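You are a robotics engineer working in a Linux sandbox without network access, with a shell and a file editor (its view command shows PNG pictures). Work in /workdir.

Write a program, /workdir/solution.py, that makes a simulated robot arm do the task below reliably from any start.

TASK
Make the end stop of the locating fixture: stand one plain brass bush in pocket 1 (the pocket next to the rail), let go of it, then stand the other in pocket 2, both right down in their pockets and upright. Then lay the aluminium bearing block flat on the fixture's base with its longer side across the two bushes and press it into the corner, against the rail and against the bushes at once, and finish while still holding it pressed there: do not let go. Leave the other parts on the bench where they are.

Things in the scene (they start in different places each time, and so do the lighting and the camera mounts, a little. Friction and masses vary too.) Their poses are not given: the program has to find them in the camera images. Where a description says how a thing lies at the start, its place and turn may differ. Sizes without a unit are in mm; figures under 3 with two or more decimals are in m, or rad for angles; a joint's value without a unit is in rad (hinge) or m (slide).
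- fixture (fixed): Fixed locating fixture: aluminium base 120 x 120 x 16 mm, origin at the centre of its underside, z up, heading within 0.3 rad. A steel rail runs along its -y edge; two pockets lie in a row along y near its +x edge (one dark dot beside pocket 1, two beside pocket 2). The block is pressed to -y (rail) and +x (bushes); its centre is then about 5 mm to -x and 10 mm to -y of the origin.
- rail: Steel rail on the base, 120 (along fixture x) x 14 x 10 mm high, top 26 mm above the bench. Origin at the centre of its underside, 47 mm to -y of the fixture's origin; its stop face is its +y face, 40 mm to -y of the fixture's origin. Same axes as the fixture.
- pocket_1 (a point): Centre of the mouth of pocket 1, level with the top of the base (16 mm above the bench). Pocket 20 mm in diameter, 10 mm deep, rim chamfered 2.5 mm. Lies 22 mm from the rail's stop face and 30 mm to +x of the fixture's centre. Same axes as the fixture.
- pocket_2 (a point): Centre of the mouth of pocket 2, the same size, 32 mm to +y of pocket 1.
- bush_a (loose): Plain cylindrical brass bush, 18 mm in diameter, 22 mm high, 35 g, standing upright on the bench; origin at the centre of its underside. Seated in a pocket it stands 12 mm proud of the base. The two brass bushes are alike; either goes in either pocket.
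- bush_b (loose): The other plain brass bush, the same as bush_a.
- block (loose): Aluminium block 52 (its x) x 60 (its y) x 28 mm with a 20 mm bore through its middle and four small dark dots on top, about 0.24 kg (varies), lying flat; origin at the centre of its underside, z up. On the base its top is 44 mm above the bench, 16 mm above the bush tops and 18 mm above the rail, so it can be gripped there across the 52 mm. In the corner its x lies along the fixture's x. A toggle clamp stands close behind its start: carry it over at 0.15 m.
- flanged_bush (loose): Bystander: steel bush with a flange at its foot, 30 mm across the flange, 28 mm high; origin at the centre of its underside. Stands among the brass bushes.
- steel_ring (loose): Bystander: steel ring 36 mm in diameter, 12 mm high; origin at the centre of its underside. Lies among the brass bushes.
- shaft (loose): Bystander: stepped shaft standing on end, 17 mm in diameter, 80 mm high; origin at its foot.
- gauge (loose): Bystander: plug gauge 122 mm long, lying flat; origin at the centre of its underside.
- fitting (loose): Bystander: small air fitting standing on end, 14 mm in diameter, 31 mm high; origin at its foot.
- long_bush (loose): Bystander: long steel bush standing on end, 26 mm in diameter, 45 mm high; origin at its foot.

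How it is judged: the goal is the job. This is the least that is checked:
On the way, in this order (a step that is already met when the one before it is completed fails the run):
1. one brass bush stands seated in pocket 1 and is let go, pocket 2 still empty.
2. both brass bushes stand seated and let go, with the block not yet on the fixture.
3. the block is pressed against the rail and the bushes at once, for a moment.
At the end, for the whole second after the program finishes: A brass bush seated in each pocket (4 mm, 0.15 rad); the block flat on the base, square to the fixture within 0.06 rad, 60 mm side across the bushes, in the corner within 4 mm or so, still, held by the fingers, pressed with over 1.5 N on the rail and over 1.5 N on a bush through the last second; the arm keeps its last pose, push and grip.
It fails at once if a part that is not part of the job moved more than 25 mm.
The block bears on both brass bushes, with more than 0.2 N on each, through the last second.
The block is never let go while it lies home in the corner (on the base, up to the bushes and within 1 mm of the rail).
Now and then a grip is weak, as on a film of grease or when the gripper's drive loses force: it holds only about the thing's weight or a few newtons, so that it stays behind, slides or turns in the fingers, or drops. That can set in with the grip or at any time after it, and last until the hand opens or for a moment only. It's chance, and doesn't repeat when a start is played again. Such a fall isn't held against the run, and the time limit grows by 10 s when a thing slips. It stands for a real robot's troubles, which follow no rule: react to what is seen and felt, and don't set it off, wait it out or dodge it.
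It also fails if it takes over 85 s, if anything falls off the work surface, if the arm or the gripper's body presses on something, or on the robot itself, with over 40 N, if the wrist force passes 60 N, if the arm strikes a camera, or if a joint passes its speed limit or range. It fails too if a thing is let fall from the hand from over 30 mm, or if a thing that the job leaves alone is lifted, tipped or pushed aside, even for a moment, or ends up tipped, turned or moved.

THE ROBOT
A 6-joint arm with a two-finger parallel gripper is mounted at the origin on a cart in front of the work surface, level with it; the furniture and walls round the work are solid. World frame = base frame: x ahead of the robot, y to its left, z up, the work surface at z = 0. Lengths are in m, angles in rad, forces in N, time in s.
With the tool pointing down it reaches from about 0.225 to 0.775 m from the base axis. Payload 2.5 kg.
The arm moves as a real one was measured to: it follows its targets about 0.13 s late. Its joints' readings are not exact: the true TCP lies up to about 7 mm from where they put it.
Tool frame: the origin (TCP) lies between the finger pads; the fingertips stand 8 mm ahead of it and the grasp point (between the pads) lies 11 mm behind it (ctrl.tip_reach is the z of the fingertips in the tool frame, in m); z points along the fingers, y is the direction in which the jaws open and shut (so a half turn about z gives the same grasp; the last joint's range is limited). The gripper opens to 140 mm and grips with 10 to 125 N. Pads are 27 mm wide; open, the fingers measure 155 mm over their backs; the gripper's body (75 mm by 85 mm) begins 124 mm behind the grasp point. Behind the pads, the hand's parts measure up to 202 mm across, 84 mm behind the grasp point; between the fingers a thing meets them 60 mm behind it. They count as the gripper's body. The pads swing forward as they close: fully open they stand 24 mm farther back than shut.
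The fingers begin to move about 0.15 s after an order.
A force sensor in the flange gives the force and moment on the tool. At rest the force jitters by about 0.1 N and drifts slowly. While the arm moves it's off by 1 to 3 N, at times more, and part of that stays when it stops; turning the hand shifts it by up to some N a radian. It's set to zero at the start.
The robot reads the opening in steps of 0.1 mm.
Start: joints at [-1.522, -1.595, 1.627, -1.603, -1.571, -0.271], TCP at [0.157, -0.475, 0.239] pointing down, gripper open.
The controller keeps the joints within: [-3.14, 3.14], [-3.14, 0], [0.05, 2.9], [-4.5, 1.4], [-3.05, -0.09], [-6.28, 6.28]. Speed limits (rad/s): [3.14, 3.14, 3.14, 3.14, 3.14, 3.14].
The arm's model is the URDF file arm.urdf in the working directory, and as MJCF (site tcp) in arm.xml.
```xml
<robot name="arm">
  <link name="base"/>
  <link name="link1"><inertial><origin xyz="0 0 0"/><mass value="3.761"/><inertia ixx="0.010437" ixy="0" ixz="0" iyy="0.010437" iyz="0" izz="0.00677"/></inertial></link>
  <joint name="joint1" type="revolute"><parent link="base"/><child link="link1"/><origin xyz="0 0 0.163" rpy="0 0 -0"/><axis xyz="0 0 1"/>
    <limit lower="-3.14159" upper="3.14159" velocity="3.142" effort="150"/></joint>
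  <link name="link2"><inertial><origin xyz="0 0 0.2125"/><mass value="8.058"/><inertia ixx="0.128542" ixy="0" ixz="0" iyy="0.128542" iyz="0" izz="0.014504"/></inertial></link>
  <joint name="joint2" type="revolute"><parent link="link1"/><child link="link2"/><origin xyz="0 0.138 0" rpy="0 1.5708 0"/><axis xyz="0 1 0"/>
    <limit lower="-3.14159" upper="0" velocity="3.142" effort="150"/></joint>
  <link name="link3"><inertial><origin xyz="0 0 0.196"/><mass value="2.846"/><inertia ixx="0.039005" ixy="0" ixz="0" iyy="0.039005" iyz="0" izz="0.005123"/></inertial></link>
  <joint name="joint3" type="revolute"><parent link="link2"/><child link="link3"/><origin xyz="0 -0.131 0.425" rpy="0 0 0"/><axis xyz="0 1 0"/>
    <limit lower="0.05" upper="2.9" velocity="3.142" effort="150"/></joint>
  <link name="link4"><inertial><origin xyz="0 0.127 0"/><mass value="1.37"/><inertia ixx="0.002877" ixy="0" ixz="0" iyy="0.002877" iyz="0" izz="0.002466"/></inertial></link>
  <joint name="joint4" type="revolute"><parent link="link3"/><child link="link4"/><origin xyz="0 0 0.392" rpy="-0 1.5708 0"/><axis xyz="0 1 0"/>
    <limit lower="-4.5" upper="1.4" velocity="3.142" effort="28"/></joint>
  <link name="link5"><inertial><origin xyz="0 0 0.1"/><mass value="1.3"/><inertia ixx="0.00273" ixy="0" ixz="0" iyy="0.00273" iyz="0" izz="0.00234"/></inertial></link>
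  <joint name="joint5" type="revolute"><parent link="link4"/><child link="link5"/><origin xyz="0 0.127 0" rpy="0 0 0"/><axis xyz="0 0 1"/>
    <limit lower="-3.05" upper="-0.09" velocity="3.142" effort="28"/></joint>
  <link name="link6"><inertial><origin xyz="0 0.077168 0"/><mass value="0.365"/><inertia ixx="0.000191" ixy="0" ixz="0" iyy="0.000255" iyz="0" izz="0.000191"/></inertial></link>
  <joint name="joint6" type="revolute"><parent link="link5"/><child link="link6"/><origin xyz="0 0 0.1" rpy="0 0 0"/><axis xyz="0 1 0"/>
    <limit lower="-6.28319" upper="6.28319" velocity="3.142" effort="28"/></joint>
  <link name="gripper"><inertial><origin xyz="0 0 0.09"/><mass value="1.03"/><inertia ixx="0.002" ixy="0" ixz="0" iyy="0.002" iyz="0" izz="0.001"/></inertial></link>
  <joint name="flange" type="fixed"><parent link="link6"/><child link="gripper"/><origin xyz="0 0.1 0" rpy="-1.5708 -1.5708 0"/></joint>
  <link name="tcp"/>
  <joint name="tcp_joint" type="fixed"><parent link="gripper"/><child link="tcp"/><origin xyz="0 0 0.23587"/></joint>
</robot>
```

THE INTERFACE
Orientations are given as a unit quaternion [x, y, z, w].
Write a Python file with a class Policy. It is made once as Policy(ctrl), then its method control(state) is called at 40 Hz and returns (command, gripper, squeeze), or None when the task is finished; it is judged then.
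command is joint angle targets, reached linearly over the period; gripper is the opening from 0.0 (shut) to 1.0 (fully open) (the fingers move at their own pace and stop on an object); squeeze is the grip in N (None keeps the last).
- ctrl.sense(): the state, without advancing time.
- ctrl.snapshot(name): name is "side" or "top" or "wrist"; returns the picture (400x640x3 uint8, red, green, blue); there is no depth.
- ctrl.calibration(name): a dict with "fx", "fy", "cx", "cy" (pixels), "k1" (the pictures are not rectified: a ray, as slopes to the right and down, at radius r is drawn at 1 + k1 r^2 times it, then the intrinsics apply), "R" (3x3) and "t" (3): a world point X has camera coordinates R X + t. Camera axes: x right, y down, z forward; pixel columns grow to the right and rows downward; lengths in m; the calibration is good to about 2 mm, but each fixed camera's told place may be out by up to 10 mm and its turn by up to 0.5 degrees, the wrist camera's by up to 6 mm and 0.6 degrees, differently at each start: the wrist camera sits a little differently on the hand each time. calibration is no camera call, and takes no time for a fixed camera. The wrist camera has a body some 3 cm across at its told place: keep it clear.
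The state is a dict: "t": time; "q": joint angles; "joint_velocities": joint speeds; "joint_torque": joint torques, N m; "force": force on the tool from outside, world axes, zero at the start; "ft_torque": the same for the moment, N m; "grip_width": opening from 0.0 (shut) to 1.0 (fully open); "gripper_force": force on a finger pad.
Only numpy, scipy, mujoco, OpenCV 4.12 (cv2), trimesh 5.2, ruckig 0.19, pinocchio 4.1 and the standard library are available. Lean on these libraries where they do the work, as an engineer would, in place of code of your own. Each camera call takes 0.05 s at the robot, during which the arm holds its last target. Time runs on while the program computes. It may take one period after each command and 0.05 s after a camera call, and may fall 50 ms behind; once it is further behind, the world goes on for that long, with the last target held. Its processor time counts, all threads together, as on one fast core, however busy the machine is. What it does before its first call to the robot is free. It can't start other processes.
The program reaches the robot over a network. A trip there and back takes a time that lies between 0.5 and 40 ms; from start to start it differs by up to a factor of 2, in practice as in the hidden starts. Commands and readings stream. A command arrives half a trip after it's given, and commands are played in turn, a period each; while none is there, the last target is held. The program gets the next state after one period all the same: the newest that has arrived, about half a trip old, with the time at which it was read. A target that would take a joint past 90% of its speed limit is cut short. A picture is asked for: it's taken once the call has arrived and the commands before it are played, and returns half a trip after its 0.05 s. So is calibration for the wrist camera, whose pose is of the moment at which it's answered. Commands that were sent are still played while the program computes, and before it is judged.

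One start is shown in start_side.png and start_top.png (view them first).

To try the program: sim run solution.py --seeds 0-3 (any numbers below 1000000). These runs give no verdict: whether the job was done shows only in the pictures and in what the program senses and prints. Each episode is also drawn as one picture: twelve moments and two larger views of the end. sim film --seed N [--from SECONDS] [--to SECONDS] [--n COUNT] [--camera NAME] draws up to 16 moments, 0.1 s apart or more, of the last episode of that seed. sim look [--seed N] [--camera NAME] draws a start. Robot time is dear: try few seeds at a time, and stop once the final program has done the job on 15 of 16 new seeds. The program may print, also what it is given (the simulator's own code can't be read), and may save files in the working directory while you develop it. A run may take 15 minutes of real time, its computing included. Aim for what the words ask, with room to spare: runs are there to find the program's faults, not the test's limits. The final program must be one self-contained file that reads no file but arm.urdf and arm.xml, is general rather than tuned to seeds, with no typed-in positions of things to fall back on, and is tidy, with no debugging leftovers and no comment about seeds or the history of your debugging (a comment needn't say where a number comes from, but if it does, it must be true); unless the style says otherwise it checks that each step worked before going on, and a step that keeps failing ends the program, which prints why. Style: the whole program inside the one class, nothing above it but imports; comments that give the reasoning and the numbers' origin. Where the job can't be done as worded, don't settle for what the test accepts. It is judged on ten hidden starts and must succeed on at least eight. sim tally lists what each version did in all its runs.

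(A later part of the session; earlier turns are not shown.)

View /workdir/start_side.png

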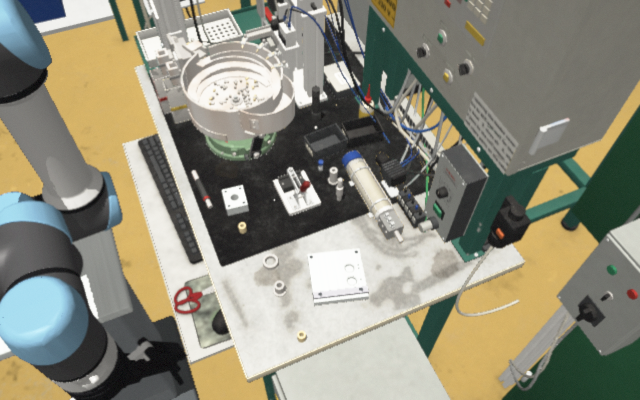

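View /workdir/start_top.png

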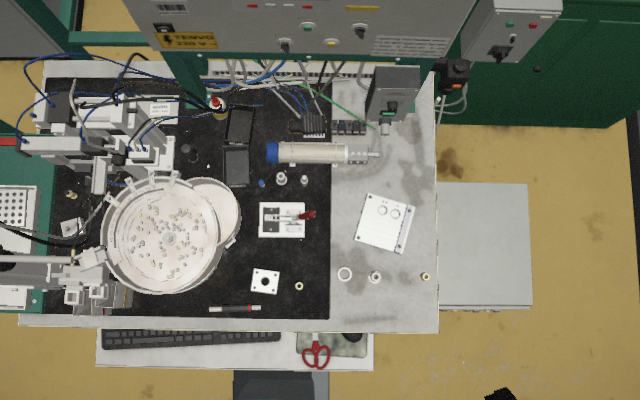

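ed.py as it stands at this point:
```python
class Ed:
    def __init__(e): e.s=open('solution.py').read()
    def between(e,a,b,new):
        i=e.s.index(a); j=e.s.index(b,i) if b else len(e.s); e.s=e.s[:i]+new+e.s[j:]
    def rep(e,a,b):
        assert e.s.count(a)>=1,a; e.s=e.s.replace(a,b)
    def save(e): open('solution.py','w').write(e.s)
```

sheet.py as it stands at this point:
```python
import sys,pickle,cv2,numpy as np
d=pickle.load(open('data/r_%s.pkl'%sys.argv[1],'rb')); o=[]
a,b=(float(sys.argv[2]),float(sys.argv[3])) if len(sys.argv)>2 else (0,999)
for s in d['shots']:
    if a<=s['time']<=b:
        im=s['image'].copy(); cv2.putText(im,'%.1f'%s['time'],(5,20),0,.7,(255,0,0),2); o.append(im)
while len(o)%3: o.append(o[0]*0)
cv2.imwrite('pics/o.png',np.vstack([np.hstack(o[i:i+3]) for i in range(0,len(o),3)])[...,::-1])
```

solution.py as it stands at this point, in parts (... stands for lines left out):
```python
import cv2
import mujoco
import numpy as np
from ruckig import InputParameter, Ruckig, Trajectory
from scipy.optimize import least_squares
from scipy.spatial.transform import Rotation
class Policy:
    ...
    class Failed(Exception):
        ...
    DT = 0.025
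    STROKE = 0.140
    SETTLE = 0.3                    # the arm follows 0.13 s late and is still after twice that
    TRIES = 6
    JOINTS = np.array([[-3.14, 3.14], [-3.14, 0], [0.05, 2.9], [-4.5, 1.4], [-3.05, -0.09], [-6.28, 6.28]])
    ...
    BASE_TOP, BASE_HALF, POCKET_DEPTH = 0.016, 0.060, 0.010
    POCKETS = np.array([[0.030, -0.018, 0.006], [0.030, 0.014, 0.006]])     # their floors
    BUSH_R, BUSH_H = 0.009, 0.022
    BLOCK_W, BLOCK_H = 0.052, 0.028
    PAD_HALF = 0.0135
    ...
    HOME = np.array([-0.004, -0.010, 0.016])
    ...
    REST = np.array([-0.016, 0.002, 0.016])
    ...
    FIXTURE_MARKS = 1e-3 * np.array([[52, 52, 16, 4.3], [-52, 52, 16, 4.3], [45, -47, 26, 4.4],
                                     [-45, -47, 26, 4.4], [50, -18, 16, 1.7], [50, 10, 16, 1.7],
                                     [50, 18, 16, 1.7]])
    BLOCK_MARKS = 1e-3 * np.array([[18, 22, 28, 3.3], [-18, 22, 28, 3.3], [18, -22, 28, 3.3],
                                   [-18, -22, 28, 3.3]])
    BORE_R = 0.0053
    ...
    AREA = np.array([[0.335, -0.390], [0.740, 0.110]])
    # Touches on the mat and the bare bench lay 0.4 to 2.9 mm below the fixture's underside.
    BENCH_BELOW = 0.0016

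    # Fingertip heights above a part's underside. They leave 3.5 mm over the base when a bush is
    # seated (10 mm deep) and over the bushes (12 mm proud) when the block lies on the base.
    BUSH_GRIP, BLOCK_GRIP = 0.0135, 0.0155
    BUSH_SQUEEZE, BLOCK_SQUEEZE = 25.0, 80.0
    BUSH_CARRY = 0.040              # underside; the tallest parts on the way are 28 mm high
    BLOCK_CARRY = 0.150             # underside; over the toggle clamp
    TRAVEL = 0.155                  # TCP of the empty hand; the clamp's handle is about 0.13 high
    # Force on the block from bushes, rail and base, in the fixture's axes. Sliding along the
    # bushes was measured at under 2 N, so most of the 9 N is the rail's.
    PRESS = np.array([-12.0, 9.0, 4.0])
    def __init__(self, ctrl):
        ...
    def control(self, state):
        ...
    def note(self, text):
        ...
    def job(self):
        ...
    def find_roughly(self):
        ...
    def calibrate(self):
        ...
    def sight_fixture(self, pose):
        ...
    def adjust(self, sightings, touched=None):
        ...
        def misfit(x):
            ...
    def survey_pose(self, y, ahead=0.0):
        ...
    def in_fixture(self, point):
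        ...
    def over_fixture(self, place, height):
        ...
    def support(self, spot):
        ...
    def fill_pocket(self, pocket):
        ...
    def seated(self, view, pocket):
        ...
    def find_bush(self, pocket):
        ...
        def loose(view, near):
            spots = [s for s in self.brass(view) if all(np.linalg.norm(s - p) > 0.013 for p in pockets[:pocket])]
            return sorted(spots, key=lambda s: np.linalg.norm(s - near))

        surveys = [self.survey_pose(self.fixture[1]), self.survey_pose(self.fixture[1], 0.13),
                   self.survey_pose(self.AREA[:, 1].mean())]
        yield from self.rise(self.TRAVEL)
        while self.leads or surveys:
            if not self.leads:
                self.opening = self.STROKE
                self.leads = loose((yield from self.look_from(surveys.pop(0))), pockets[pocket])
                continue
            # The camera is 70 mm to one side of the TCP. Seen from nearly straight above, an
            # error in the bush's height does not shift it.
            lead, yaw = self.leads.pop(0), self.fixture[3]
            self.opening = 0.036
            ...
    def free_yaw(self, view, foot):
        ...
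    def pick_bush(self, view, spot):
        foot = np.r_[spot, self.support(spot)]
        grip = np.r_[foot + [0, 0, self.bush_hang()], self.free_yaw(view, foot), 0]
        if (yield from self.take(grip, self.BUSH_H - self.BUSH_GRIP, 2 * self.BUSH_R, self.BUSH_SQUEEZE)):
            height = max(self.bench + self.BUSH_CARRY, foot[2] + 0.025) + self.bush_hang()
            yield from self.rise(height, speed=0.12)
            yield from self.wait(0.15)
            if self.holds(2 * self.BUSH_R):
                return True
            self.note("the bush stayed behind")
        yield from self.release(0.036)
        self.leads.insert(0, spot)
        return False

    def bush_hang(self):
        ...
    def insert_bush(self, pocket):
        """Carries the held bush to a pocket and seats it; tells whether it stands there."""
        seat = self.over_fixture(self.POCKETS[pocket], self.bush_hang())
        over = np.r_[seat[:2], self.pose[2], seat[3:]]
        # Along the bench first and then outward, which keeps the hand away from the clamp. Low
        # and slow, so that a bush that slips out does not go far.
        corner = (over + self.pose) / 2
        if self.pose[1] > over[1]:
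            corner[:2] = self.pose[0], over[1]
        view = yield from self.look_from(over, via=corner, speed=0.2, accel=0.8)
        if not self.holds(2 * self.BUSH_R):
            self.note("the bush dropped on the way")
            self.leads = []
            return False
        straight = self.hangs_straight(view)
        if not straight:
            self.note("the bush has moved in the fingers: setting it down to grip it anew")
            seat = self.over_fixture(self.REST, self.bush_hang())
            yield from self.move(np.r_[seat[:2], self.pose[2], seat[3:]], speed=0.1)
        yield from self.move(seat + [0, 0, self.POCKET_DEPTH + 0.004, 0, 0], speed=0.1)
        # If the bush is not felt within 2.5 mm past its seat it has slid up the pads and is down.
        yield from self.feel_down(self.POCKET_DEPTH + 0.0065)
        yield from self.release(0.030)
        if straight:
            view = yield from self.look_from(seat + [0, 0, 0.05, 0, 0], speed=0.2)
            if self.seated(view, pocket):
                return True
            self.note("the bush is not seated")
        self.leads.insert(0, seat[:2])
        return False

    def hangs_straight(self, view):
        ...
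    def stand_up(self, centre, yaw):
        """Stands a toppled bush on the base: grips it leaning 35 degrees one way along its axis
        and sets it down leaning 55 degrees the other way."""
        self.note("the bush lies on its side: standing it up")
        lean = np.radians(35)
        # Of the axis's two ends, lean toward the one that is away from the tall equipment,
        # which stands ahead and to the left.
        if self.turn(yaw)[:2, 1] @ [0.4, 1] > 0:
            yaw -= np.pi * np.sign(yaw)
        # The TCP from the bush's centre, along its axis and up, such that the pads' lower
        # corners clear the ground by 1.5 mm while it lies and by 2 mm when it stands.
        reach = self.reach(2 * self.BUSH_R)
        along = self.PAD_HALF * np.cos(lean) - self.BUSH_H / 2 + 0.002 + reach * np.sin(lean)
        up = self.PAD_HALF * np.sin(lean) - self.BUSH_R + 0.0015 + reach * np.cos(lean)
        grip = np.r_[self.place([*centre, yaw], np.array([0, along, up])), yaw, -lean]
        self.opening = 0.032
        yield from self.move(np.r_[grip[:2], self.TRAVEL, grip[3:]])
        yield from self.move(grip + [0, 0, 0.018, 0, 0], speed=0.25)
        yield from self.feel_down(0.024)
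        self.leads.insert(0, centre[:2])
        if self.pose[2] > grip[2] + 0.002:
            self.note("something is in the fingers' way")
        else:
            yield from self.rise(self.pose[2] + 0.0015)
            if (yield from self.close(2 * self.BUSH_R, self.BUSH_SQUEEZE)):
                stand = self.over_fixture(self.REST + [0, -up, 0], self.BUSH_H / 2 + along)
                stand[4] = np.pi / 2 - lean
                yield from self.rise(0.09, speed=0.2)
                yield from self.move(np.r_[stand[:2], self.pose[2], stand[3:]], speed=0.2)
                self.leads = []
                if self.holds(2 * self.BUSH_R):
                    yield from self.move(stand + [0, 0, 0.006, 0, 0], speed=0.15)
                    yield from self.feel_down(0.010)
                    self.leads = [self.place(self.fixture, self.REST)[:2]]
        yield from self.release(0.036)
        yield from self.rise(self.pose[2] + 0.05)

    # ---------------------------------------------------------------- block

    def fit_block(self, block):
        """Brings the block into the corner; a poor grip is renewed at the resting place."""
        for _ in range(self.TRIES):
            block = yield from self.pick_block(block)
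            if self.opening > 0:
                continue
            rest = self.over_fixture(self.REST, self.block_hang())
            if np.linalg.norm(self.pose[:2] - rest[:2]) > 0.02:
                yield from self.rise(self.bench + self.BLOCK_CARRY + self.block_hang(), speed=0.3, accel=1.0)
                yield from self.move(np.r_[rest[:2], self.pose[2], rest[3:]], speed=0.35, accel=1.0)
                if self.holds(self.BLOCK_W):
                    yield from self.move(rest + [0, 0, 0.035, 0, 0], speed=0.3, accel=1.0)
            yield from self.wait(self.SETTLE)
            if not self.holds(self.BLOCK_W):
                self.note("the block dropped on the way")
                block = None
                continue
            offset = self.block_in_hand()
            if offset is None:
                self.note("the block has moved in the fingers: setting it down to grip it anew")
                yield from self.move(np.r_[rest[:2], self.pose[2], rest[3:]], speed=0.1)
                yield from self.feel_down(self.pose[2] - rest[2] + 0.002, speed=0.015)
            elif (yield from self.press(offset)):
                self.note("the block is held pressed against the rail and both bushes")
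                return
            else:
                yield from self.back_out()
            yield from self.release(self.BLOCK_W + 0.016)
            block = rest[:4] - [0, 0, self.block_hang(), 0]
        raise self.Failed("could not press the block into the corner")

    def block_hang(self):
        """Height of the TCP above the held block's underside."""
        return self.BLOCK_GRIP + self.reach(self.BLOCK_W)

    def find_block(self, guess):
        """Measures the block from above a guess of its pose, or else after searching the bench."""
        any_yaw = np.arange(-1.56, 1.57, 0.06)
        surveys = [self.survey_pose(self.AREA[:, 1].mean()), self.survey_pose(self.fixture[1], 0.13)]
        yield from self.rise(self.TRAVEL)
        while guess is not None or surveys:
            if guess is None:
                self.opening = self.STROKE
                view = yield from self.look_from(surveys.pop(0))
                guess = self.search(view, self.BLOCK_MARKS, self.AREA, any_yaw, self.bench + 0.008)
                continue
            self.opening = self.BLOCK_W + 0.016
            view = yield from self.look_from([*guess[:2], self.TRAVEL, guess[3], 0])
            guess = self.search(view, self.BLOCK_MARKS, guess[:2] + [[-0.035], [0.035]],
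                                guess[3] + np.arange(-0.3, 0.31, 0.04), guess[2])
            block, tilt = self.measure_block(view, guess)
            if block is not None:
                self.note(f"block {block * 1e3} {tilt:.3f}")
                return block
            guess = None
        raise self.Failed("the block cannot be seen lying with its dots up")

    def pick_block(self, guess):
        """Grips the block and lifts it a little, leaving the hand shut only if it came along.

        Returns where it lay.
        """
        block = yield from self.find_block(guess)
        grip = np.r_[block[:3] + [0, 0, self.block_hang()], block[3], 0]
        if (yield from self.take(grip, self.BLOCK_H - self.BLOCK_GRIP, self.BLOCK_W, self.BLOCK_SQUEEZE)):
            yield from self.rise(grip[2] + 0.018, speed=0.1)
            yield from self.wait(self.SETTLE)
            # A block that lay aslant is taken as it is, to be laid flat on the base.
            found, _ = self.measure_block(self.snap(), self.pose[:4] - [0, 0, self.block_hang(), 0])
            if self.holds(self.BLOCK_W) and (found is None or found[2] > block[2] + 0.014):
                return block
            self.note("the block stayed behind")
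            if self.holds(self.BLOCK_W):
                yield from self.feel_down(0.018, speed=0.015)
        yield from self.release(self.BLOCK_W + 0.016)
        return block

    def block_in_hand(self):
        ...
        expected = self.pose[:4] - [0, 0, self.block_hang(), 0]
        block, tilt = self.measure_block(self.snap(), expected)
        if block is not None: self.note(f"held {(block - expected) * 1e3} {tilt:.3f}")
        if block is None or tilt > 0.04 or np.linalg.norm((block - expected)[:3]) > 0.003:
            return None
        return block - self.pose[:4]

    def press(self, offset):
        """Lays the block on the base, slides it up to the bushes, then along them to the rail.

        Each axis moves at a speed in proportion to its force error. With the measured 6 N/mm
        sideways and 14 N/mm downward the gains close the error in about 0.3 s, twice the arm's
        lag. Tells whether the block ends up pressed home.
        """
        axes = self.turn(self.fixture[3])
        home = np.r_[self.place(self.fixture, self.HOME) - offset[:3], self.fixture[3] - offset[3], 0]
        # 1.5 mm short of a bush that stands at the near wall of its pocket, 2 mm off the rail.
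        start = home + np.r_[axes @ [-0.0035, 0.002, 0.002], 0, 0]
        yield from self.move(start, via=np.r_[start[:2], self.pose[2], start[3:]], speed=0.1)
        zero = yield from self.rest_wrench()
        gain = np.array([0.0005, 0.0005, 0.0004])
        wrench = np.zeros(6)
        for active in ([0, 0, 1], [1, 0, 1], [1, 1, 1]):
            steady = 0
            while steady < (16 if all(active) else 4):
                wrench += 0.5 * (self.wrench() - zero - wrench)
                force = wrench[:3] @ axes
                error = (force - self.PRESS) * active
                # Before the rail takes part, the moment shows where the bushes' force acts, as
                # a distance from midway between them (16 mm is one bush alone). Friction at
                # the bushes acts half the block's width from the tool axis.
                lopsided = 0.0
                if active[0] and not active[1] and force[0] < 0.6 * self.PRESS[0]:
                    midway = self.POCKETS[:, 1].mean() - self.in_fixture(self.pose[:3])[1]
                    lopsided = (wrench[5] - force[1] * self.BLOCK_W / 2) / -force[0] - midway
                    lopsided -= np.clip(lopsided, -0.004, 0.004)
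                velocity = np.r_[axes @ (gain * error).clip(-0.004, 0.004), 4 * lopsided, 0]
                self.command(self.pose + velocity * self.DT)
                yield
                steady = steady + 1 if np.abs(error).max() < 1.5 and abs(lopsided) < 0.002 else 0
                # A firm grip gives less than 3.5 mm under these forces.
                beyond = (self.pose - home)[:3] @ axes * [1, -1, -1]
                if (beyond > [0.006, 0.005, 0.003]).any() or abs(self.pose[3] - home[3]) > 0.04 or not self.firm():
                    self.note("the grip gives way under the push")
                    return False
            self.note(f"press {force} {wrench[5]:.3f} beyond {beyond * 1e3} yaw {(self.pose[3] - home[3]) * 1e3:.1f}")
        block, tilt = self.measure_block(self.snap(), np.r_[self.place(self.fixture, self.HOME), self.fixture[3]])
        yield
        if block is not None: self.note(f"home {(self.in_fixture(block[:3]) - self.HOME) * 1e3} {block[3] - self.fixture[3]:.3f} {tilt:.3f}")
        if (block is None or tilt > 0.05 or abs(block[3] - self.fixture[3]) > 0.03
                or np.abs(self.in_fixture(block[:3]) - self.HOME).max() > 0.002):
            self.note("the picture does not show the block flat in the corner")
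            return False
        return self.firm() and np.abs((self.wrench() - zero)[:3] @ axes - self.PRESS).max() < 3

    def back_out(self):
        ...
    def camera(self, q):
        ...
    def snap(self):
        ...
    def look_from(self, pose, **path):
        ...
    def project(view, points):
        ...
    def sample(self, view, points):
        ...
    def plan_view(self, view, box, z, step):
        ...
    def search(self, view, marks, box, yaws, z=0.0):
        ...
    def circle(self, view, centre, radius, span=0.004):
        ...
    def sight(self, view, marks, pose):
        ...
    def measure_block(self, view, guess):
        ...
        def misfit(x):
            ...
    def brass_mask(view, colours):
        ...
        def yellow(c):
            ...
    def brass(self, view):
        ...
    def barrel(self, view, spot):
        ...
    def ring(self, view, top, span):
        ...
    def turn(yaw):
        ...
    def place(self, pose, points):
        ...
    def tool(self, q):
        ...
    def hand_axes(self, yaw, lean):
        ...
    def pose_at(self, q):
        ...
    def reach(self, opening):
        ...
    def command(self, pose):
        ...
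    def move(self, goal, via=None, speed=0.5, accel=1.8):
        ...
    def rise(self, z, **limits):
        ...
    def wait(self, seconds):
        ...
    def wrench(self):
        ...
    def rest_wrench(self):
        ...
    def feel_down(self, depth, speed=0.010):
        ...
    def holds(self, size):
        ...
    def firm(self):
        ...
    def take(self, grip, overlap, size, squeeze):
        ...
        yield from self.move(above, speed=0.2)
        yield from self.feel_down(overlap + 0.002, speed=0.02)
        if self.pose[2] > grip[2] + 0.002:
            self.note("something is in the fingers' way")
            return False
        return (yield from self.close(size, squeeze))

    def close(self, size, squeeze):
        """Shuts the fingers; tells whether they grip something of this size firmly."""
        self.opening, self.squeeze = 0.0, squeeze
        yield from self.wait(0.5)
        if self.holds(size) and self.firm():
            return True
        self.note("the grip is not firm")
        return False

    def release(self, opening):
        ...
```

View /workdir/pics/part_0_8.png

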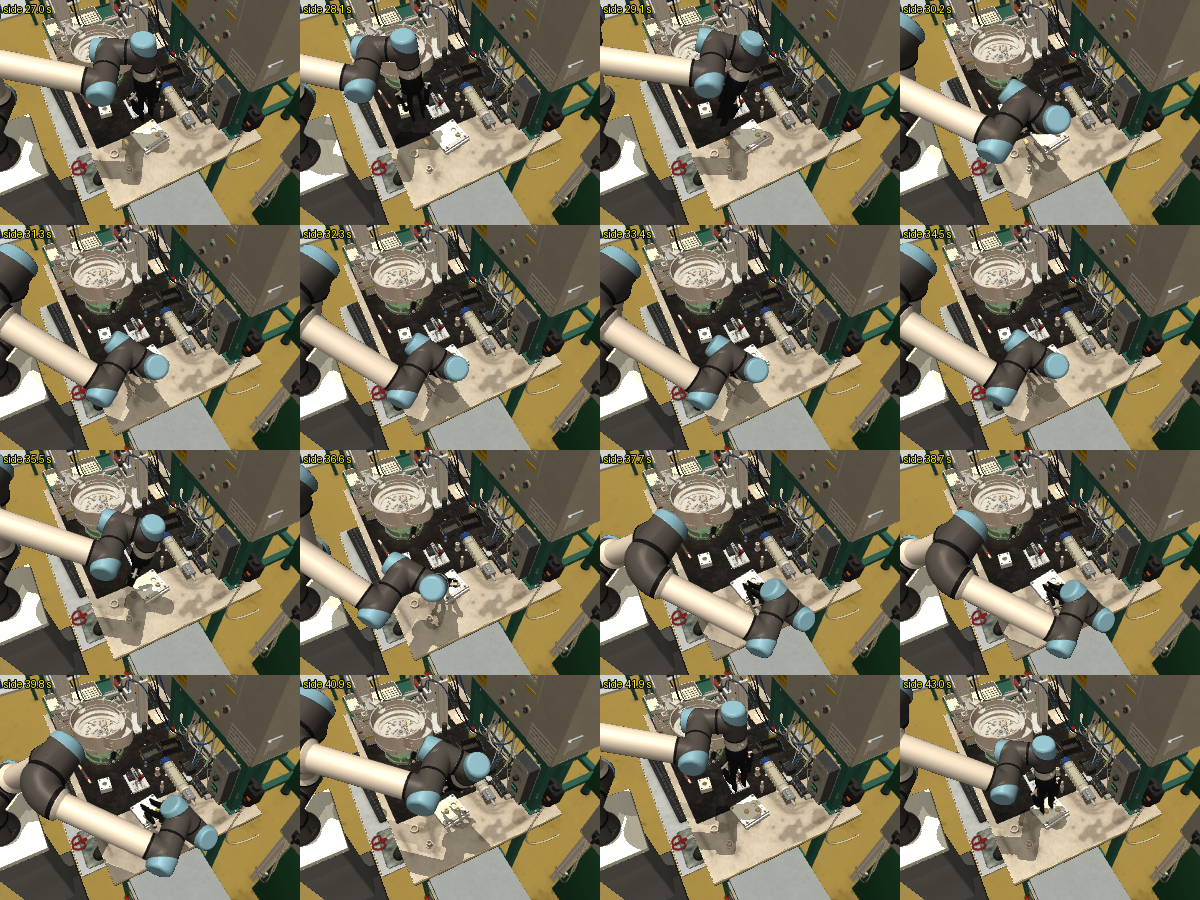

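```bash
cd /workdir; python - <<'E'
from ed import *
e=Ed()
e.rep('''            if self.holds(2 * self.BUSH_R):
                return True
            self.note("the bush stayed behind")
''','''            if self.holds(2 * self.BUSH_R) and self.firm():
                return True
            self.note("the grip on the bush is weak or lost")
            if self.holds(2 * self.BUSH_R):
                yield from self.put_back(grip)
''')
e.between('    def fit_block','    def block_hang','''    def fit_block(self, block):
        """Brings the block into the corner; a poor grip is renewed at the resting place."""
        rest = self.over_fixture(self.REST, self.block_hang())
        over_rest = rest + [0, 0, 0.025, 0, 0]      # clears the bushes and the rail
        for _ in range(self.TRIES):
            block = yield from self.find_block(block)
            from_bench = np.abs(self.in_fixture(block[:3])[:2]).max() > self.BASE_HALF
            height = self.bench + self.BLOCK_CARRY + self.block_hang() if from_bench else over_rest[2]
            if not (yield from self.pick_block(block, height)):
                continue
            yield from self.move(np.r_[rest[:2], self.pose[2], rest[3:]], speed=0.35, accel=1.0)
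            if self.holds(self.BLOCK_W):
                view = yield from self.look_from(over_rest, speed=0.3, accel=1.0)
            if not self.holds(self.BLOCK_W):
                self.note("the block dropped on the way")
                block = None
                continue
            offset = self.block_in_hand(view)
            if offset is None or not self.firm():
                self.note("the block is not held well: setting it down to grip it anew")
                yield from self.feel_down(0.027, speed=0.015)
            elif (yield from self.press(offset)):
                self.note("the block is held pressed against the rail and both bushes")
                return
            else:
                yield from self.back_out()
            yield from self.release(self.BLOCK_OPEN)
            block = rest[:4] - [0, 0, self.block_hang(), 0]
        raise self.Failed("could not press the block into the corner")

''')
e.between('    def pick_block','    def press(','''    def pick_block(self, block, height):
        """Grips the block and lifts the hand to this height; tells whether the block came along."""
        grip = np.r_[block[:3] + [0, 0, self.block_hang()], block[3], 0]
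        if (yield from self.take(grip, self.BLOCK_H - self.BLOCK_GRIP, self.BLOCK_W, self.BLOCK_SQUEEZE)):
            # A short trial lift first, from which a slipping block has not far to fall.
            view = yield from self.look_from(grip + [0, 0, 0.018, 0, 0], speed=0.1)
            lifted, _ = self.measure_block(view, self.pose[:4] - [0, 0, self.block_hang(), 0])
            if self.holds(self.BLOCK_W) and self.firm() and (lifted is None or lifted[2] > block[2] + 0.014):
                yield from self.rise(height, speed=0.3, accel=1.0)
                if self.holds(self.BLOCK_W) and self.firm():
                    return True
            self.note("the grip on the block is weak or lost")
            if self.holds(self.BLOCK_W):
                yield from self.put_back(grip)
        yield from self.release(self.BLOCK_OPEN)
        return False

    def block_in_hand(self, view):
        """The held block's pose less the hand's; None unless it is level and where it was gripped."""
        expected = self.pose[:4] - [0, 0, self.block_hang(), 0]
        block, tilt = self.measure_block(view, expected)
        if block is not None: self.note(f"held {(block - expected) * 1e3} {tilt:.3f}")
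        if block is None or tilt > 0.04 or np.linalg.norm((block - expected)[:3]) > 0.004:
            return None
        return block - self.pose[:4]

''')
e.rep("self.BLOCK_W + 0.016","self.BLOCK_OPEN")
e.rep("self.opening = 0.036","self.opening = self.BUSH_OPEN"); e.rep("self.release(0.036)","self.release(self.BUSH_OPEN)"); e.rep("self.release(0.030)","self.release(self.BUSH_OPEN)"); e.rep("self.opening = 0.032","self.opening = self.BUSH_OPEN")
e.rep("    BUSH_SQUEEZE, BLOCK","    BUSH_OPEN, BLOCK_OPEN = 0.032, 0.066        # 7 mm to spare on either side\n    BUSH_SQUEEZE, BLOCK")
e.rep('''    def close(self''','''    def put_back(self, grip):
        """Lowers a held part to where it was taken; it may hang a pad's overlap lower by now."""
        if self.pose[2] > grip[2] + 0.014:
            yield from self.move(grip + [0, 0, 0.014, 0, 0], speed=0.25, accel=1.0)
        yield from self.feel_down(0.014, speed=0.015)

    def close(self''')
e.save()
E
mk(){ cat solution.py dbg.py; sed "s/__WHAT__/$1/;s/__FRAC__/$2/" inj.py; }; mk .052 .3 > dev.py;  mk .052 .85 > dev2.py; sim run dev.py --seeds 10,11 | grep -v -e press -e "in hand"; sim run dev2.py --seeds 12,13| grep -v -e press -e "in hand"
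```

```text
seed 10: ran (70.58 s, 0.05 s of it while the program computed)
  peaks (forces smoothed over 0.04 s; joint_speed as a share of its limit): {'wrist_N': 14.74, 'joint_speed': 0.71}
  printed:
      6.4 s  touch 7.8 of 20.0
    cal [6, 7, 7] [ 3.15  2.48 -3.04 -4.99 -2.57  3.23] [ 0.    4.43  3.03  1.35 -0.85  0.66] [ 570.89 -300.15    0.29 -211.22] rms 0.08
     11.1 s  closed 16.1 19.9 N yaw 0.00
     11.7 s  the grip on the bush is weak or lost
     16.2 s  closed 15.6 26.2 N yaw 0.00
     22.0 s  touch 15.2 of 16.5
     23.1 s  a bush is seated in pocket 1
     27.5 s  closed 15.3 26.5 N yaw 0.00
     33.0 s  touch 12.7 of 16.5
     34.1 s  a bush is seated in pocket 2
     35.9 s  block [488.66 -59.4    0.38 433.35] 0.016
     38.9 s  the grip is not firm
     38.9 s  closed 50.8 26.6 N yaw 0.64
     40.2 s  block [488.67 -59.58   0.07 432.69] 0.015
     43.2 s  closed 47.9 79.5 N yaw 0.64
     45.1 s  INJECT
     45.9 s  the block dropped on the way
     49.1 s  block [ 521.56 -192.94    5.74   65.29] 0.314
     52.1 s  closed 47.9 80.2 N yaw 0.28
     55.4 s  held [-0.18  0.33 -1.33  0.34] 0.313
     55.4 s  the block is not held well: setting it down to grip it anew
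     57.1 s  touch 16.2 of 27.0
     58.4 s  block [ 554.1  -300.83   15.97 -209.56] 0.009
     61.3 s  closed 47.9 80.3 N yaw 0.00
     62.9 s  held [-0.2   0.08 -0.59 -0.75] 0.001
     69.2 s  home [ 0.85 -0.39  0.32] 0.000 0.004
    key 9633
seed 11: ran (40.53 s)
  peaks (forces smoothed over 0.04 s; joint_speed as a share of its limit): {'wrist_N': 14.09, 'joint_speed': 0.76}
  printed:
      6.4 s  touch 7.6 of 20.0
    cal [4, 7, 7] [ 3.85 -1.64 -2.51  7.27  0.27  1.56] [-0.    3.18  3.6   0.64  0.14  0.21] [ 561.77 -189.63    0.73 -282.17] rms 0.05
     10.9 s  closed 15.3 26.5 N yaw 0.00
     15.6 s  touch 12.9 of 16.5
     16.7 s  a bush is seated in pocket 1
     20.9 s  closed 15.3 26.5 N yaw 0.00
     25.2 s  touch 12.9 of 16.5
     26.3 s  a bush is seated in pocket 2
     28.0 s  block [481.08 -12.15   0.44 490.38] 0.009
     31.0 s  closed 47.9 79.4 N yaw 0.77
     32.8 s  INJECT
     33.5 s  the block dropped on the way
    Stopped at 39.2 s: the block cannot be seen lying with its dots up
    key 9969
seed 10 drawn, picture: /workdir/pics/film_26_10.png
seed 11 drawn, picture: /workdir/pics/film_26_11.png
2 run
seed 12: ran (49.88 s)
  peaks (forces smoothed over 0.04 s; joint_speed as a share of its limit): {'wrist_N': 16.17, 'joint_speed': 0.76}
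  printed:
      6.5 s  touch 9.4 of 20.0
    cal [5, 7, 7] [-2.11 -1.03  3.65 -4.87 -0.92 -0.19] [ 0.    3.55  3.86  1.36 -0.31 -0.07] [ 590.   -209.09    0.45 -194.01] rms 0.06
     10.9 s  closed 15.6 26.2 N yaw 0.00
     16.1 s  touch 15.2 of 16.5
     17.2 s  a bush is seated in pocket 1
     21.6 s  closed 15.2 26.4 N yaw 0.00
     26.3 s  touch 12.7 of 16.5
     27.4 s  a bush is seated in pocket 2
     29.2 s  block [ 419.37  -81.18   -0.4  -292.47] 0.016
     32.1 s  closed 48.0 78.9 N yaw -0.10
     34.4 s  INJECT
     34.6 s  the block dropped on the way
     37.8 s  block [ 575.82 -205.47   16.57  -66.33] 0.005
     40.7 s  closed 47.7 80.3 N yaw 0.13
     42.5 s  held [-0.28  0.1  -0.85 -1.52] 0.005
     48.6 s  home [ 0.83 -0.5   0.7 ] 0.001 0.003
    key 11220
seed 13: ran (50.33 s, 0.05 s of it while the program computed)
  peaks (forces smoothed over 0.04 s; joint_speed as a share of its limit): {'wrist_N': 16.55, 'joint_speed': 0.74}
  printed:
      6.6 s  touch 9.2 of 20.0
    cal [5, 7, 7] [ 0.47 -4.02  2.91  1.41 -7.13  2.72] [ 0.    3.72  3.71 -0.38 -0.02  0.35] [ 574.45 -243.5     0.55   91.53] rms 0.07
     11.0 s  closed 15.2 26.5 N yaw 0.00
     16.1 s  touch 12.7 of 16.5
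     17.2 s  a bush is seated in pocket 1
     21.7 s  closed 15.3 26.4 N yaw 0.00
     26.2 s  touch 12.7 of 16.5
     27.3 s  a bush is seated in pocket 2
     29.1 s  block [ 448.74  -13.75   -0.06 -385.96] 0.011
     32.1 s  closed 47.9 78.9 N yaw -0.48
     34.4 s  INJECT
     34.8 s  the block dropped on the way
     38.3 s  block [ 558.8  -244.96   15.85  186.48] 0.004
     41.2 s  closed 47.9 80.3 N yaw 0.09
     42.9 s  held [ 0.08  0.35 -0.52 -1.67] 0.001
     49.0 s  home [ 1.02 -0.37  0.42] 0.000 0.007
    key 7230
seed 12 drawn, picture: /workdir/pics/film_28_12.png
seed 13 drawn, picture: /workdir/pics/film_28_13.png
2 run
```

```bash
cd /workdir; python sheet.py 9969 33 99; cp pics/o.png pics/o2.png; python sheet.py 9633 34 60
```

View /workdir/pics/o2.png

View /workdir/pics/o.png

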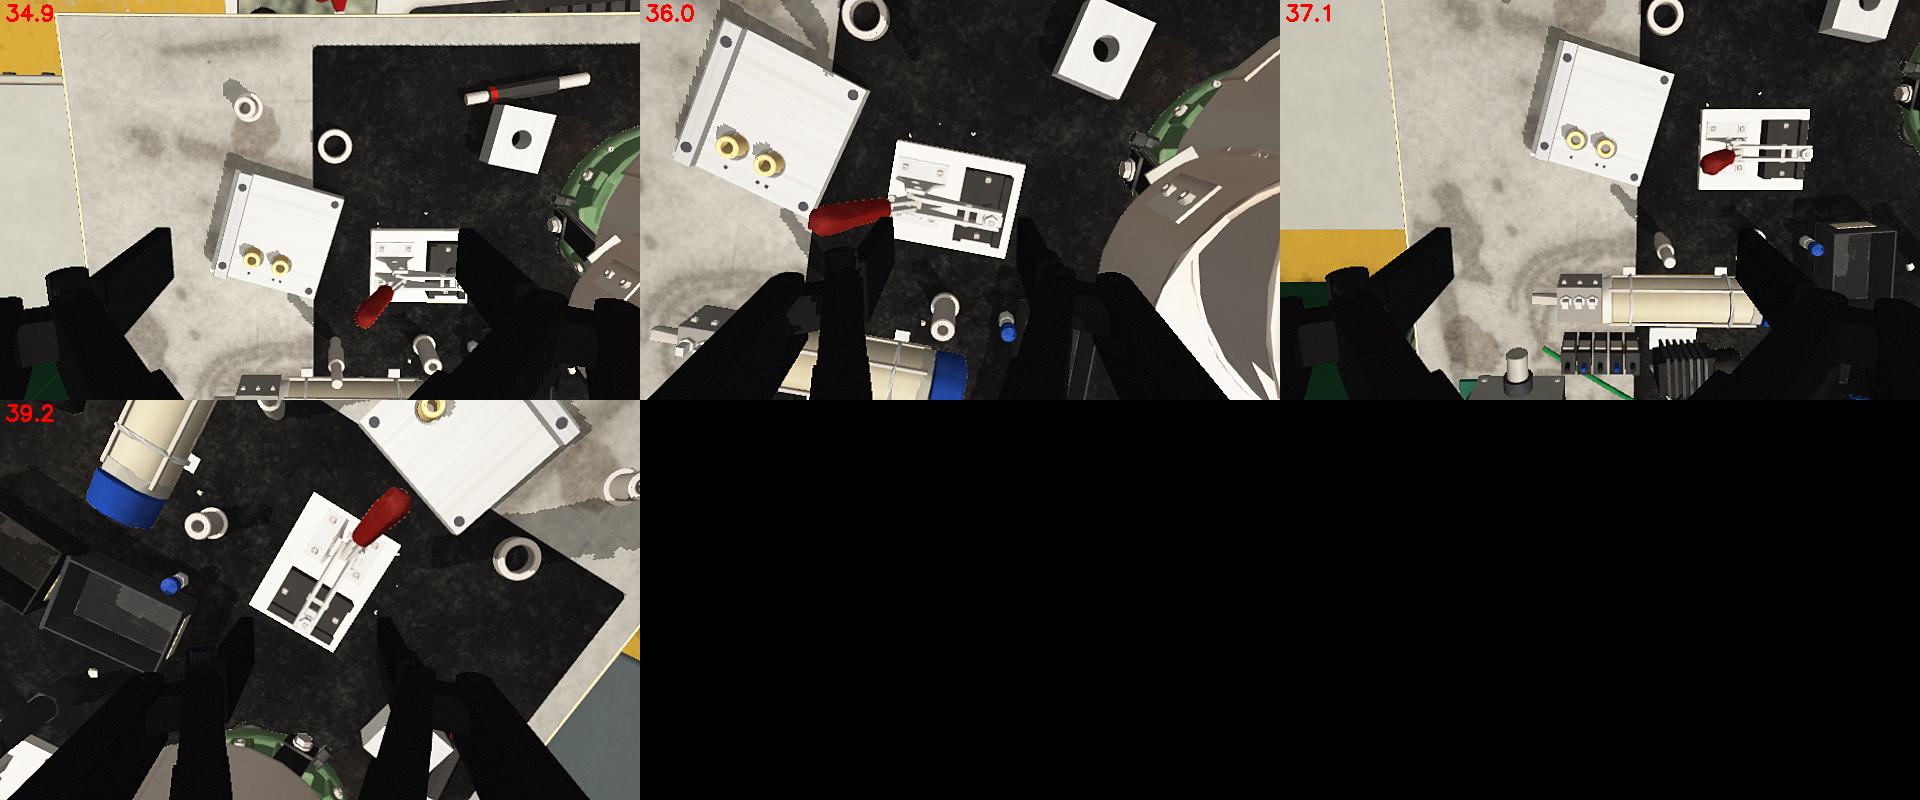

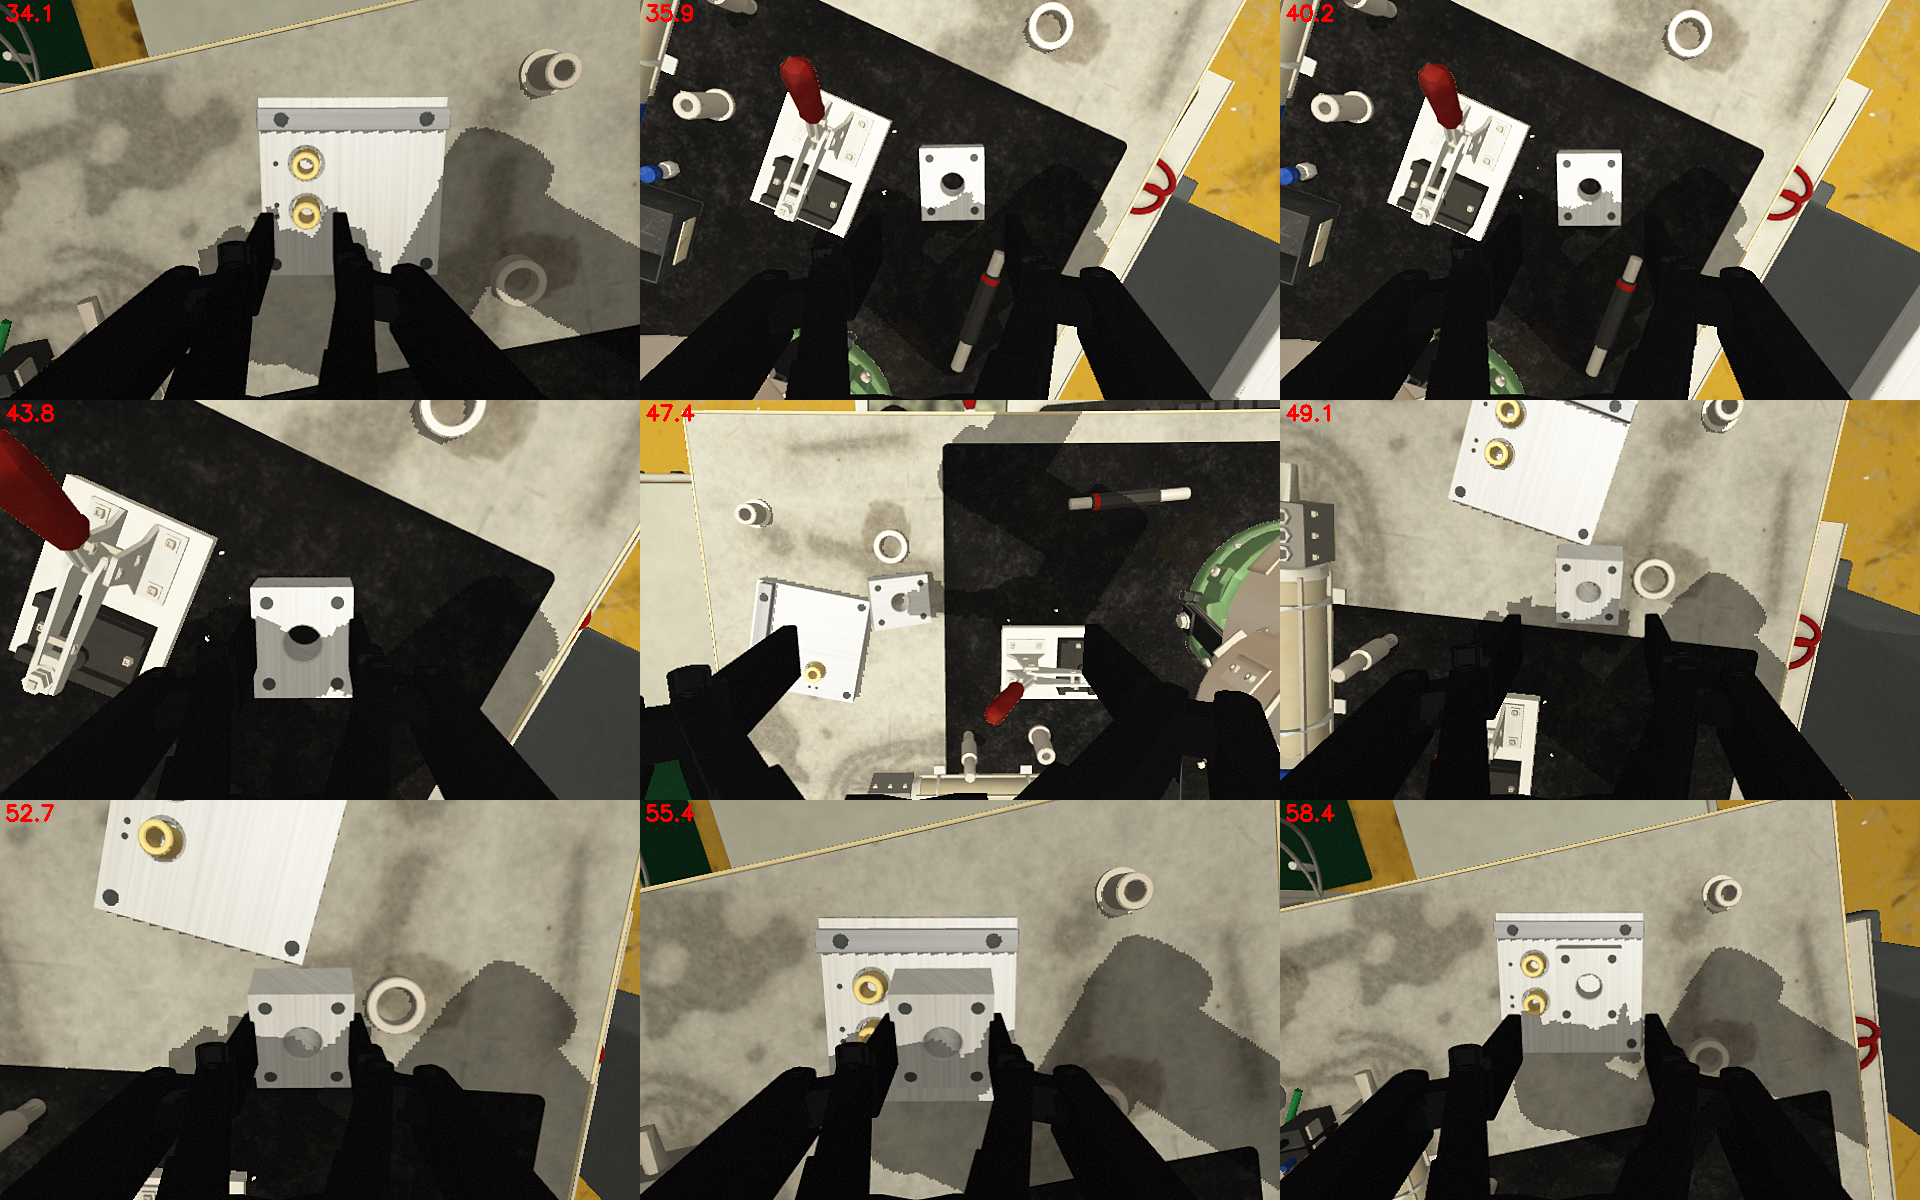

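```bash
cd /workdir; cat solution.py dbg.py > dev.py; sim run dev.py --seeds 20-27 | grep -v -e "touch" -e drawn -e printed -e " cal "
```

```text
seed 20: ran (41.68 s)
  peaks (forces smoothed over 0.04 s; joint_speed as a share of its limit): {'wrist_N': 18.32, 'joint_speed': 0.72}
     10.7 s  closed 15.3 26.5 N yaw 0.00
     12.7 s  in hand [-0.25 -0.25 22.  ] -8.4
     16.1 s  a bush is seated in pocket 1
     20.5 s  closed 15.2 26.4 N yaw 0.00
     22.7 s  in hand [-0.26 -0.5  22.  ] -8.6
     26.1 s  a bush is seated in pocket 2
     27.8 s  block [423.03 -64.43   0.32 384.54] 0.006
     30.7 s  closed 47.9 79.0 N yaw 0.37
     34.4 s  held [-0.25  0.1  -0.88 -0.43] 0.002
     36.9 s  press [-0.46  0.52  3.39] 0.004 beyond [-3.5  -2.    0.19] yaw 0.0
     38.7 s  press [-10.8    0.43   4.57] 0.051 beyond [ 2.09 -2.   -0.45] yaw -1.5
     40.3 s  press [-11.54   8.66   4.53] 0.081 beyond [ 2.13  1.53 -1.12] yaw -1.5
     40.4 s  home [ 0.78 -0.26  0.18] -0.001 0.010
     40.4 s  the block is held pressed against the rail and both bushes
    key 10977
seed 21: ran (44.92 s)
  peaks (forces smoothed over 0.04 s; joint_speed as a share of its limit): {'wrist_N': 15.31, 'joint_speed': 0.74}
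     12.7 s  closed 15.4 26.3 N yaw -1.57
     15.9 s  in hand [-0.09 -0.49 22.  ] -8.6
     19.5 s  a bush is seated in pocket 1
     24.0 s  closed 15.2 26.4 N yaw 0.00
     26.1 s  in hand [-0.38 -0.69 22.  ] -8.8
     29.5 s  a bush is seated in pocket 2
     31.2 s  block [ 484.55  -74.13    1.23 -418.93] 0.009
     34.1 s  closed 47.9 79.2 N yaw -0.60
     37.7 s  held [-0.08 -0.07 -1.05 -2.03] 0.003
     40.2 s  press [-0.33  0.23  3.16] -0.018 beyond [-3.5  -2.    0.03] yaw 0.0
     42.0 s  press [-10.87   0.04   5.25] 0.066 beyond [ 2.13 -2.   -0.53] yaw 0.0
     43.5 s  press [-11.72   8.19   4.48] -0.037 beyond [ 2.26  1.51 -1.32] yaw 0.0
     43.6 s  home [ 0.8  -0.29  0.4 ] 0.001 0.007
     43.6 s  the block is held pressed against the rail and both bushes
    key 11493
seed 22: ran (43.6 s)
  peaks (forces smoothed over 0.04 s; joint_speed as a share of its limit): {'wrist_N': 15.04, 'joint_speed': 0.73}
     11.0 s  closed 15.6 26.2 N yaw 0.00
     14.0 s  in hand [-0.1  -0.49 22.  ] -8.6
     17.7 s  a bush is seated in pocket 1
     22.1 s  closed 15.3 26.5 N yaw 0.00
     24.1 s  in hand [-0.19 -0.98 22.  ] -9.0
     27.4 s  a bush is seated in pocket 2
     29.2 s  block [499.72  -9.77   0.11  13.83] 0.007
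     32.2 s  closed 47.9 79.3 N yaw -0.18
     35.9 s  held [-0.09 -0.03 -1.15 -1.47] 0.006
     38.7 s  press [-0.53  0.81  3.18] 0.016 beyond [-3.5  -2.    0.48] yaw 0.0
     40.6 s  press [-10.86   0.51   4.9 ] 0.080 beyond [ 2.36 -2.   -0.1 ] yaw 0.0
     42.2 s  press [-11.81   8.83   4.55] 0.052 beyond [ 2.48  1.43 -0.83] yaw 0.0
     42.3 s  home [ 0.96 -0.53  0.49] 0.000 0.005
     42.3 s  the block is held pressed against the rail and both bushes
    key 10201
seed 23: ran (45.23 s)
  peaks (forces smoothed over 0.04 s; joint_speed as a share of its limit): {'wrist_N': 15.82, 'joint_speed': 0.72}
     11.0 s  closed 15.2 26.5 N yaw 0.00
     13.7 s  in hand [-0.07 -0.79 22.  ] -9.2
     17.4 s  a bush is seated in pocket 1
     21.9 s  closed 15.2 26.4 N yaw 0.00
     25.5 s  in hand [-0.07 -0.79 22.  ] -9.2
     28.9 s  a bush is seated in pocket 2
     30.8 s  block [ 449.8   -20.7     0.6  -111.18] 0.015
     33.7 s  closed 47.9 79.0 N yaw 0.12
     37.6 s  held [-0.05  0.07 -1.29 -0.69] 0.002
     40.2 s  press [-0.47  0.35  3.08] 0.006 beyond [-3.5  -2.    0.38] yaw 0.0
     42.2 s  press [-10.82   0.6    4.97] 0.082 beyond [ 2.23 -2.   -0.55] yaw 0.0
     43.8 s  press [-11.75   8.26   4.37] -0.035 beyond [ 2.4   1.77 -1.01] yaw 0.0
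     43.9 s  home [ 0.98 -0.38  0.31] 0.001 0.010
     43.9 s  the block is held pressed against the rail and both bushes
    key 13353
seed 24: ran (42.74 s)
  peaks (forces smoothed over 0.04 s; joint_speed as a share of its limit): {'wrist_N': 16.92, 'joint_speed': 0.72}
     10.8 s  closed 15.3 26.5 N yaw 0.00
     13.0 s  in hand [-0.5 -0.5 22. ] -8.8
     16.4 s  a bush is seated in pocket 1
     20.8 s  closed 15.2 26.5 N yaw 0.00
     23.5 s  in hand [-0.25 -0.5  22.  ] -8.6
     26.9 s  a bush is seated in pocket 2
     28.8 s  block [430.7  -24.2    0.6  448.27] 0.009
     31.7 s  closed 47.9 79.1 N yaw 0.45
     35.5 s  held [-0.2   0.33 -1.06 -0.7 ] 0.004
     38.0 s  press [-0.17  0.26  3.35] 0.000 beyond [-3.5  -2.    0.21] yaw 0.0
     39.8 s  press [-10.69  -0.51   4.86] 0.060 beyond [ 2.14 -2.   -0.59] yaw 0.0
     41.3 s  press [-11.71   8.43   4.66] -0.046 beyond [ 2.19  1.53 -1.25] yaw 0.0
     41.4 s  home [ 0.72 -0.22  0.29] 0.001 0.006
     41.4 s  the block is held pressed against the rail and both bushes
    key 7553
seed 25: ran (55.94 s)
  peaks (forces smoothed over 0.04 s; joint_speed as a share of its limit): {'wrist_N': 15.95, 'joint_speed': 0.74}
     12.4 s  closed 15.2 26.5 N yaw -1.57
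     14.7 s  in hand [-0.77 -2.82 22.  ] -10.8
     14.7 s  the bush has moved in the fingers: setting it down to grip it anew
     23.1 s  closed 15.3 26.4 N yaw -1.57
     25.3 s  in hand [-0.17 -1.02 22.  ] -9.0
     28.8 s  a bush is seated in pocket 1
     34.8 s  closed 15.7 25.3 N yaw -1.57
     37.6 s  in hand [ 0.33 -0.98 22.  ] -9.0
     40.2 s  a bush is seated in pocket 2
     41.9 s  block [427.1  -83.29  -0.44 287.72] 0.006
     44.9 s  closed 47.9 79.1 N yaw 0.37
     48.4 s  held [-0.1   0.16 -0.58 -0.54] 0.004
     51.0 s  press [-0.34  0.31  3.58] 0.011 beyond [-3.5  -2.    0.46] yaw 0.0
     52.9 s  press [-11.03  -0.45   4.87] 0.063 beyond [ 2.2  -2.   -0.41] yaw 0.0
     54.5 s  press [-11.6    8.55   4.51] -0.043 beyond [ 2.48  1.69 -1.04] yaw 0.0
     54.6 s  home [ 0.93 -0.42  0.46] -0.000 0.004
     54.6 s  the block is held pressed against the rail and both bushes
    key 12539
seed 26: ran (46.23 s)
  peaks (forces smoothed over 0.04 s; joint_speed as a share of its limit): {'wrist_N': 17.49, 'joint_speed': 0.74}
     12.8 s  closed 15.2 26.5 N yaw -1.57
     15.6 s  in hand [-0.16 -1.24 22.  ] -9.2
     18.9 s  a bush is seated in pocket 1
     24.2 s  closed 15.2 26.5 N yaw -0.79
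     26.9 s  in hand [-0.09 -0.74 22.  ] -8.8
     30.2 s  a bush is seated in pocket 2
     32.1 s  block [ 446.    -13.59    0.65 -135.28] 0.004
     35.1 s  closed 47.9 78.8 N yaw -0.26
     38.9 s  held [-0.12 -0.01 -1.55 -1.4 ] 0.002
     41.5 s  press [-0.71  0.34  2.96] 0.011 beyond [-3.5 -2.   0.2] yaw 0.0
     43.2 s  press [-10.92  -0.98   5.06] 0.101 beyond [ 1.92 -2.   -0.34] yaw 3.7
     44.8 s  press [-11.86   8.37   4.56] -0.057 beyond [ 2.14  1.79 -1.13] yaw 3.7
     44.9 s  home [ 0.85 -0.48  0.45] 0.004 0.007
     44.9 s  the block is held pressed against the rail and both bushes
    key 9225
seed 27: ran (45.08 s)
  peaks (forces smoothed over 0.04 s; joint_speed as a share of its limit): {'wrist_N': 16.04, 'joint_speed': 0.74}
     11.2 s  closed 15.2 26.4 N yaw 0.00
     15.2 s  in hand [ 0.08 -0.75 22.  ] -8.8
     18.5 s  a bush is seated in pocket 1
     23.0 s  closed 15.2 26.5 N yaw 0.00
     25.5 s  in hand [ 0.08 -0.75 22.  ] -8.8
     28.8 s  a bush is seated in pocket 2
     30.6 s  block [ 436.9   -19.97    0.1  -489.64] 0.010
     33.6 s  closed 47.9 78.9 N yaw -0.38
     37.4 s  held [-0.04  0.1  -1.18 -0.67] 0.005
     40.2 s  press [-0.45  0.29  3.25] 0.002 beyond [-3.5  -2.    0.58] yaw 0.0
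     42.1 s  press [-10.75   0.04   5.08] 0.051 beyond [ 2.08 -2.   -0.11] yaw 0.0
     43.7 s  press [-11.62   8.51   4.43] 0.006 beyond [ 2.43  1.66 -0.76] yaw 0.0
     43.8 s  home [ 0.97 -0.47  0.46] 0.001 0.006
     43.8 s  the block is held pressed against the rail and both bushes
    key 13099
8 run
```

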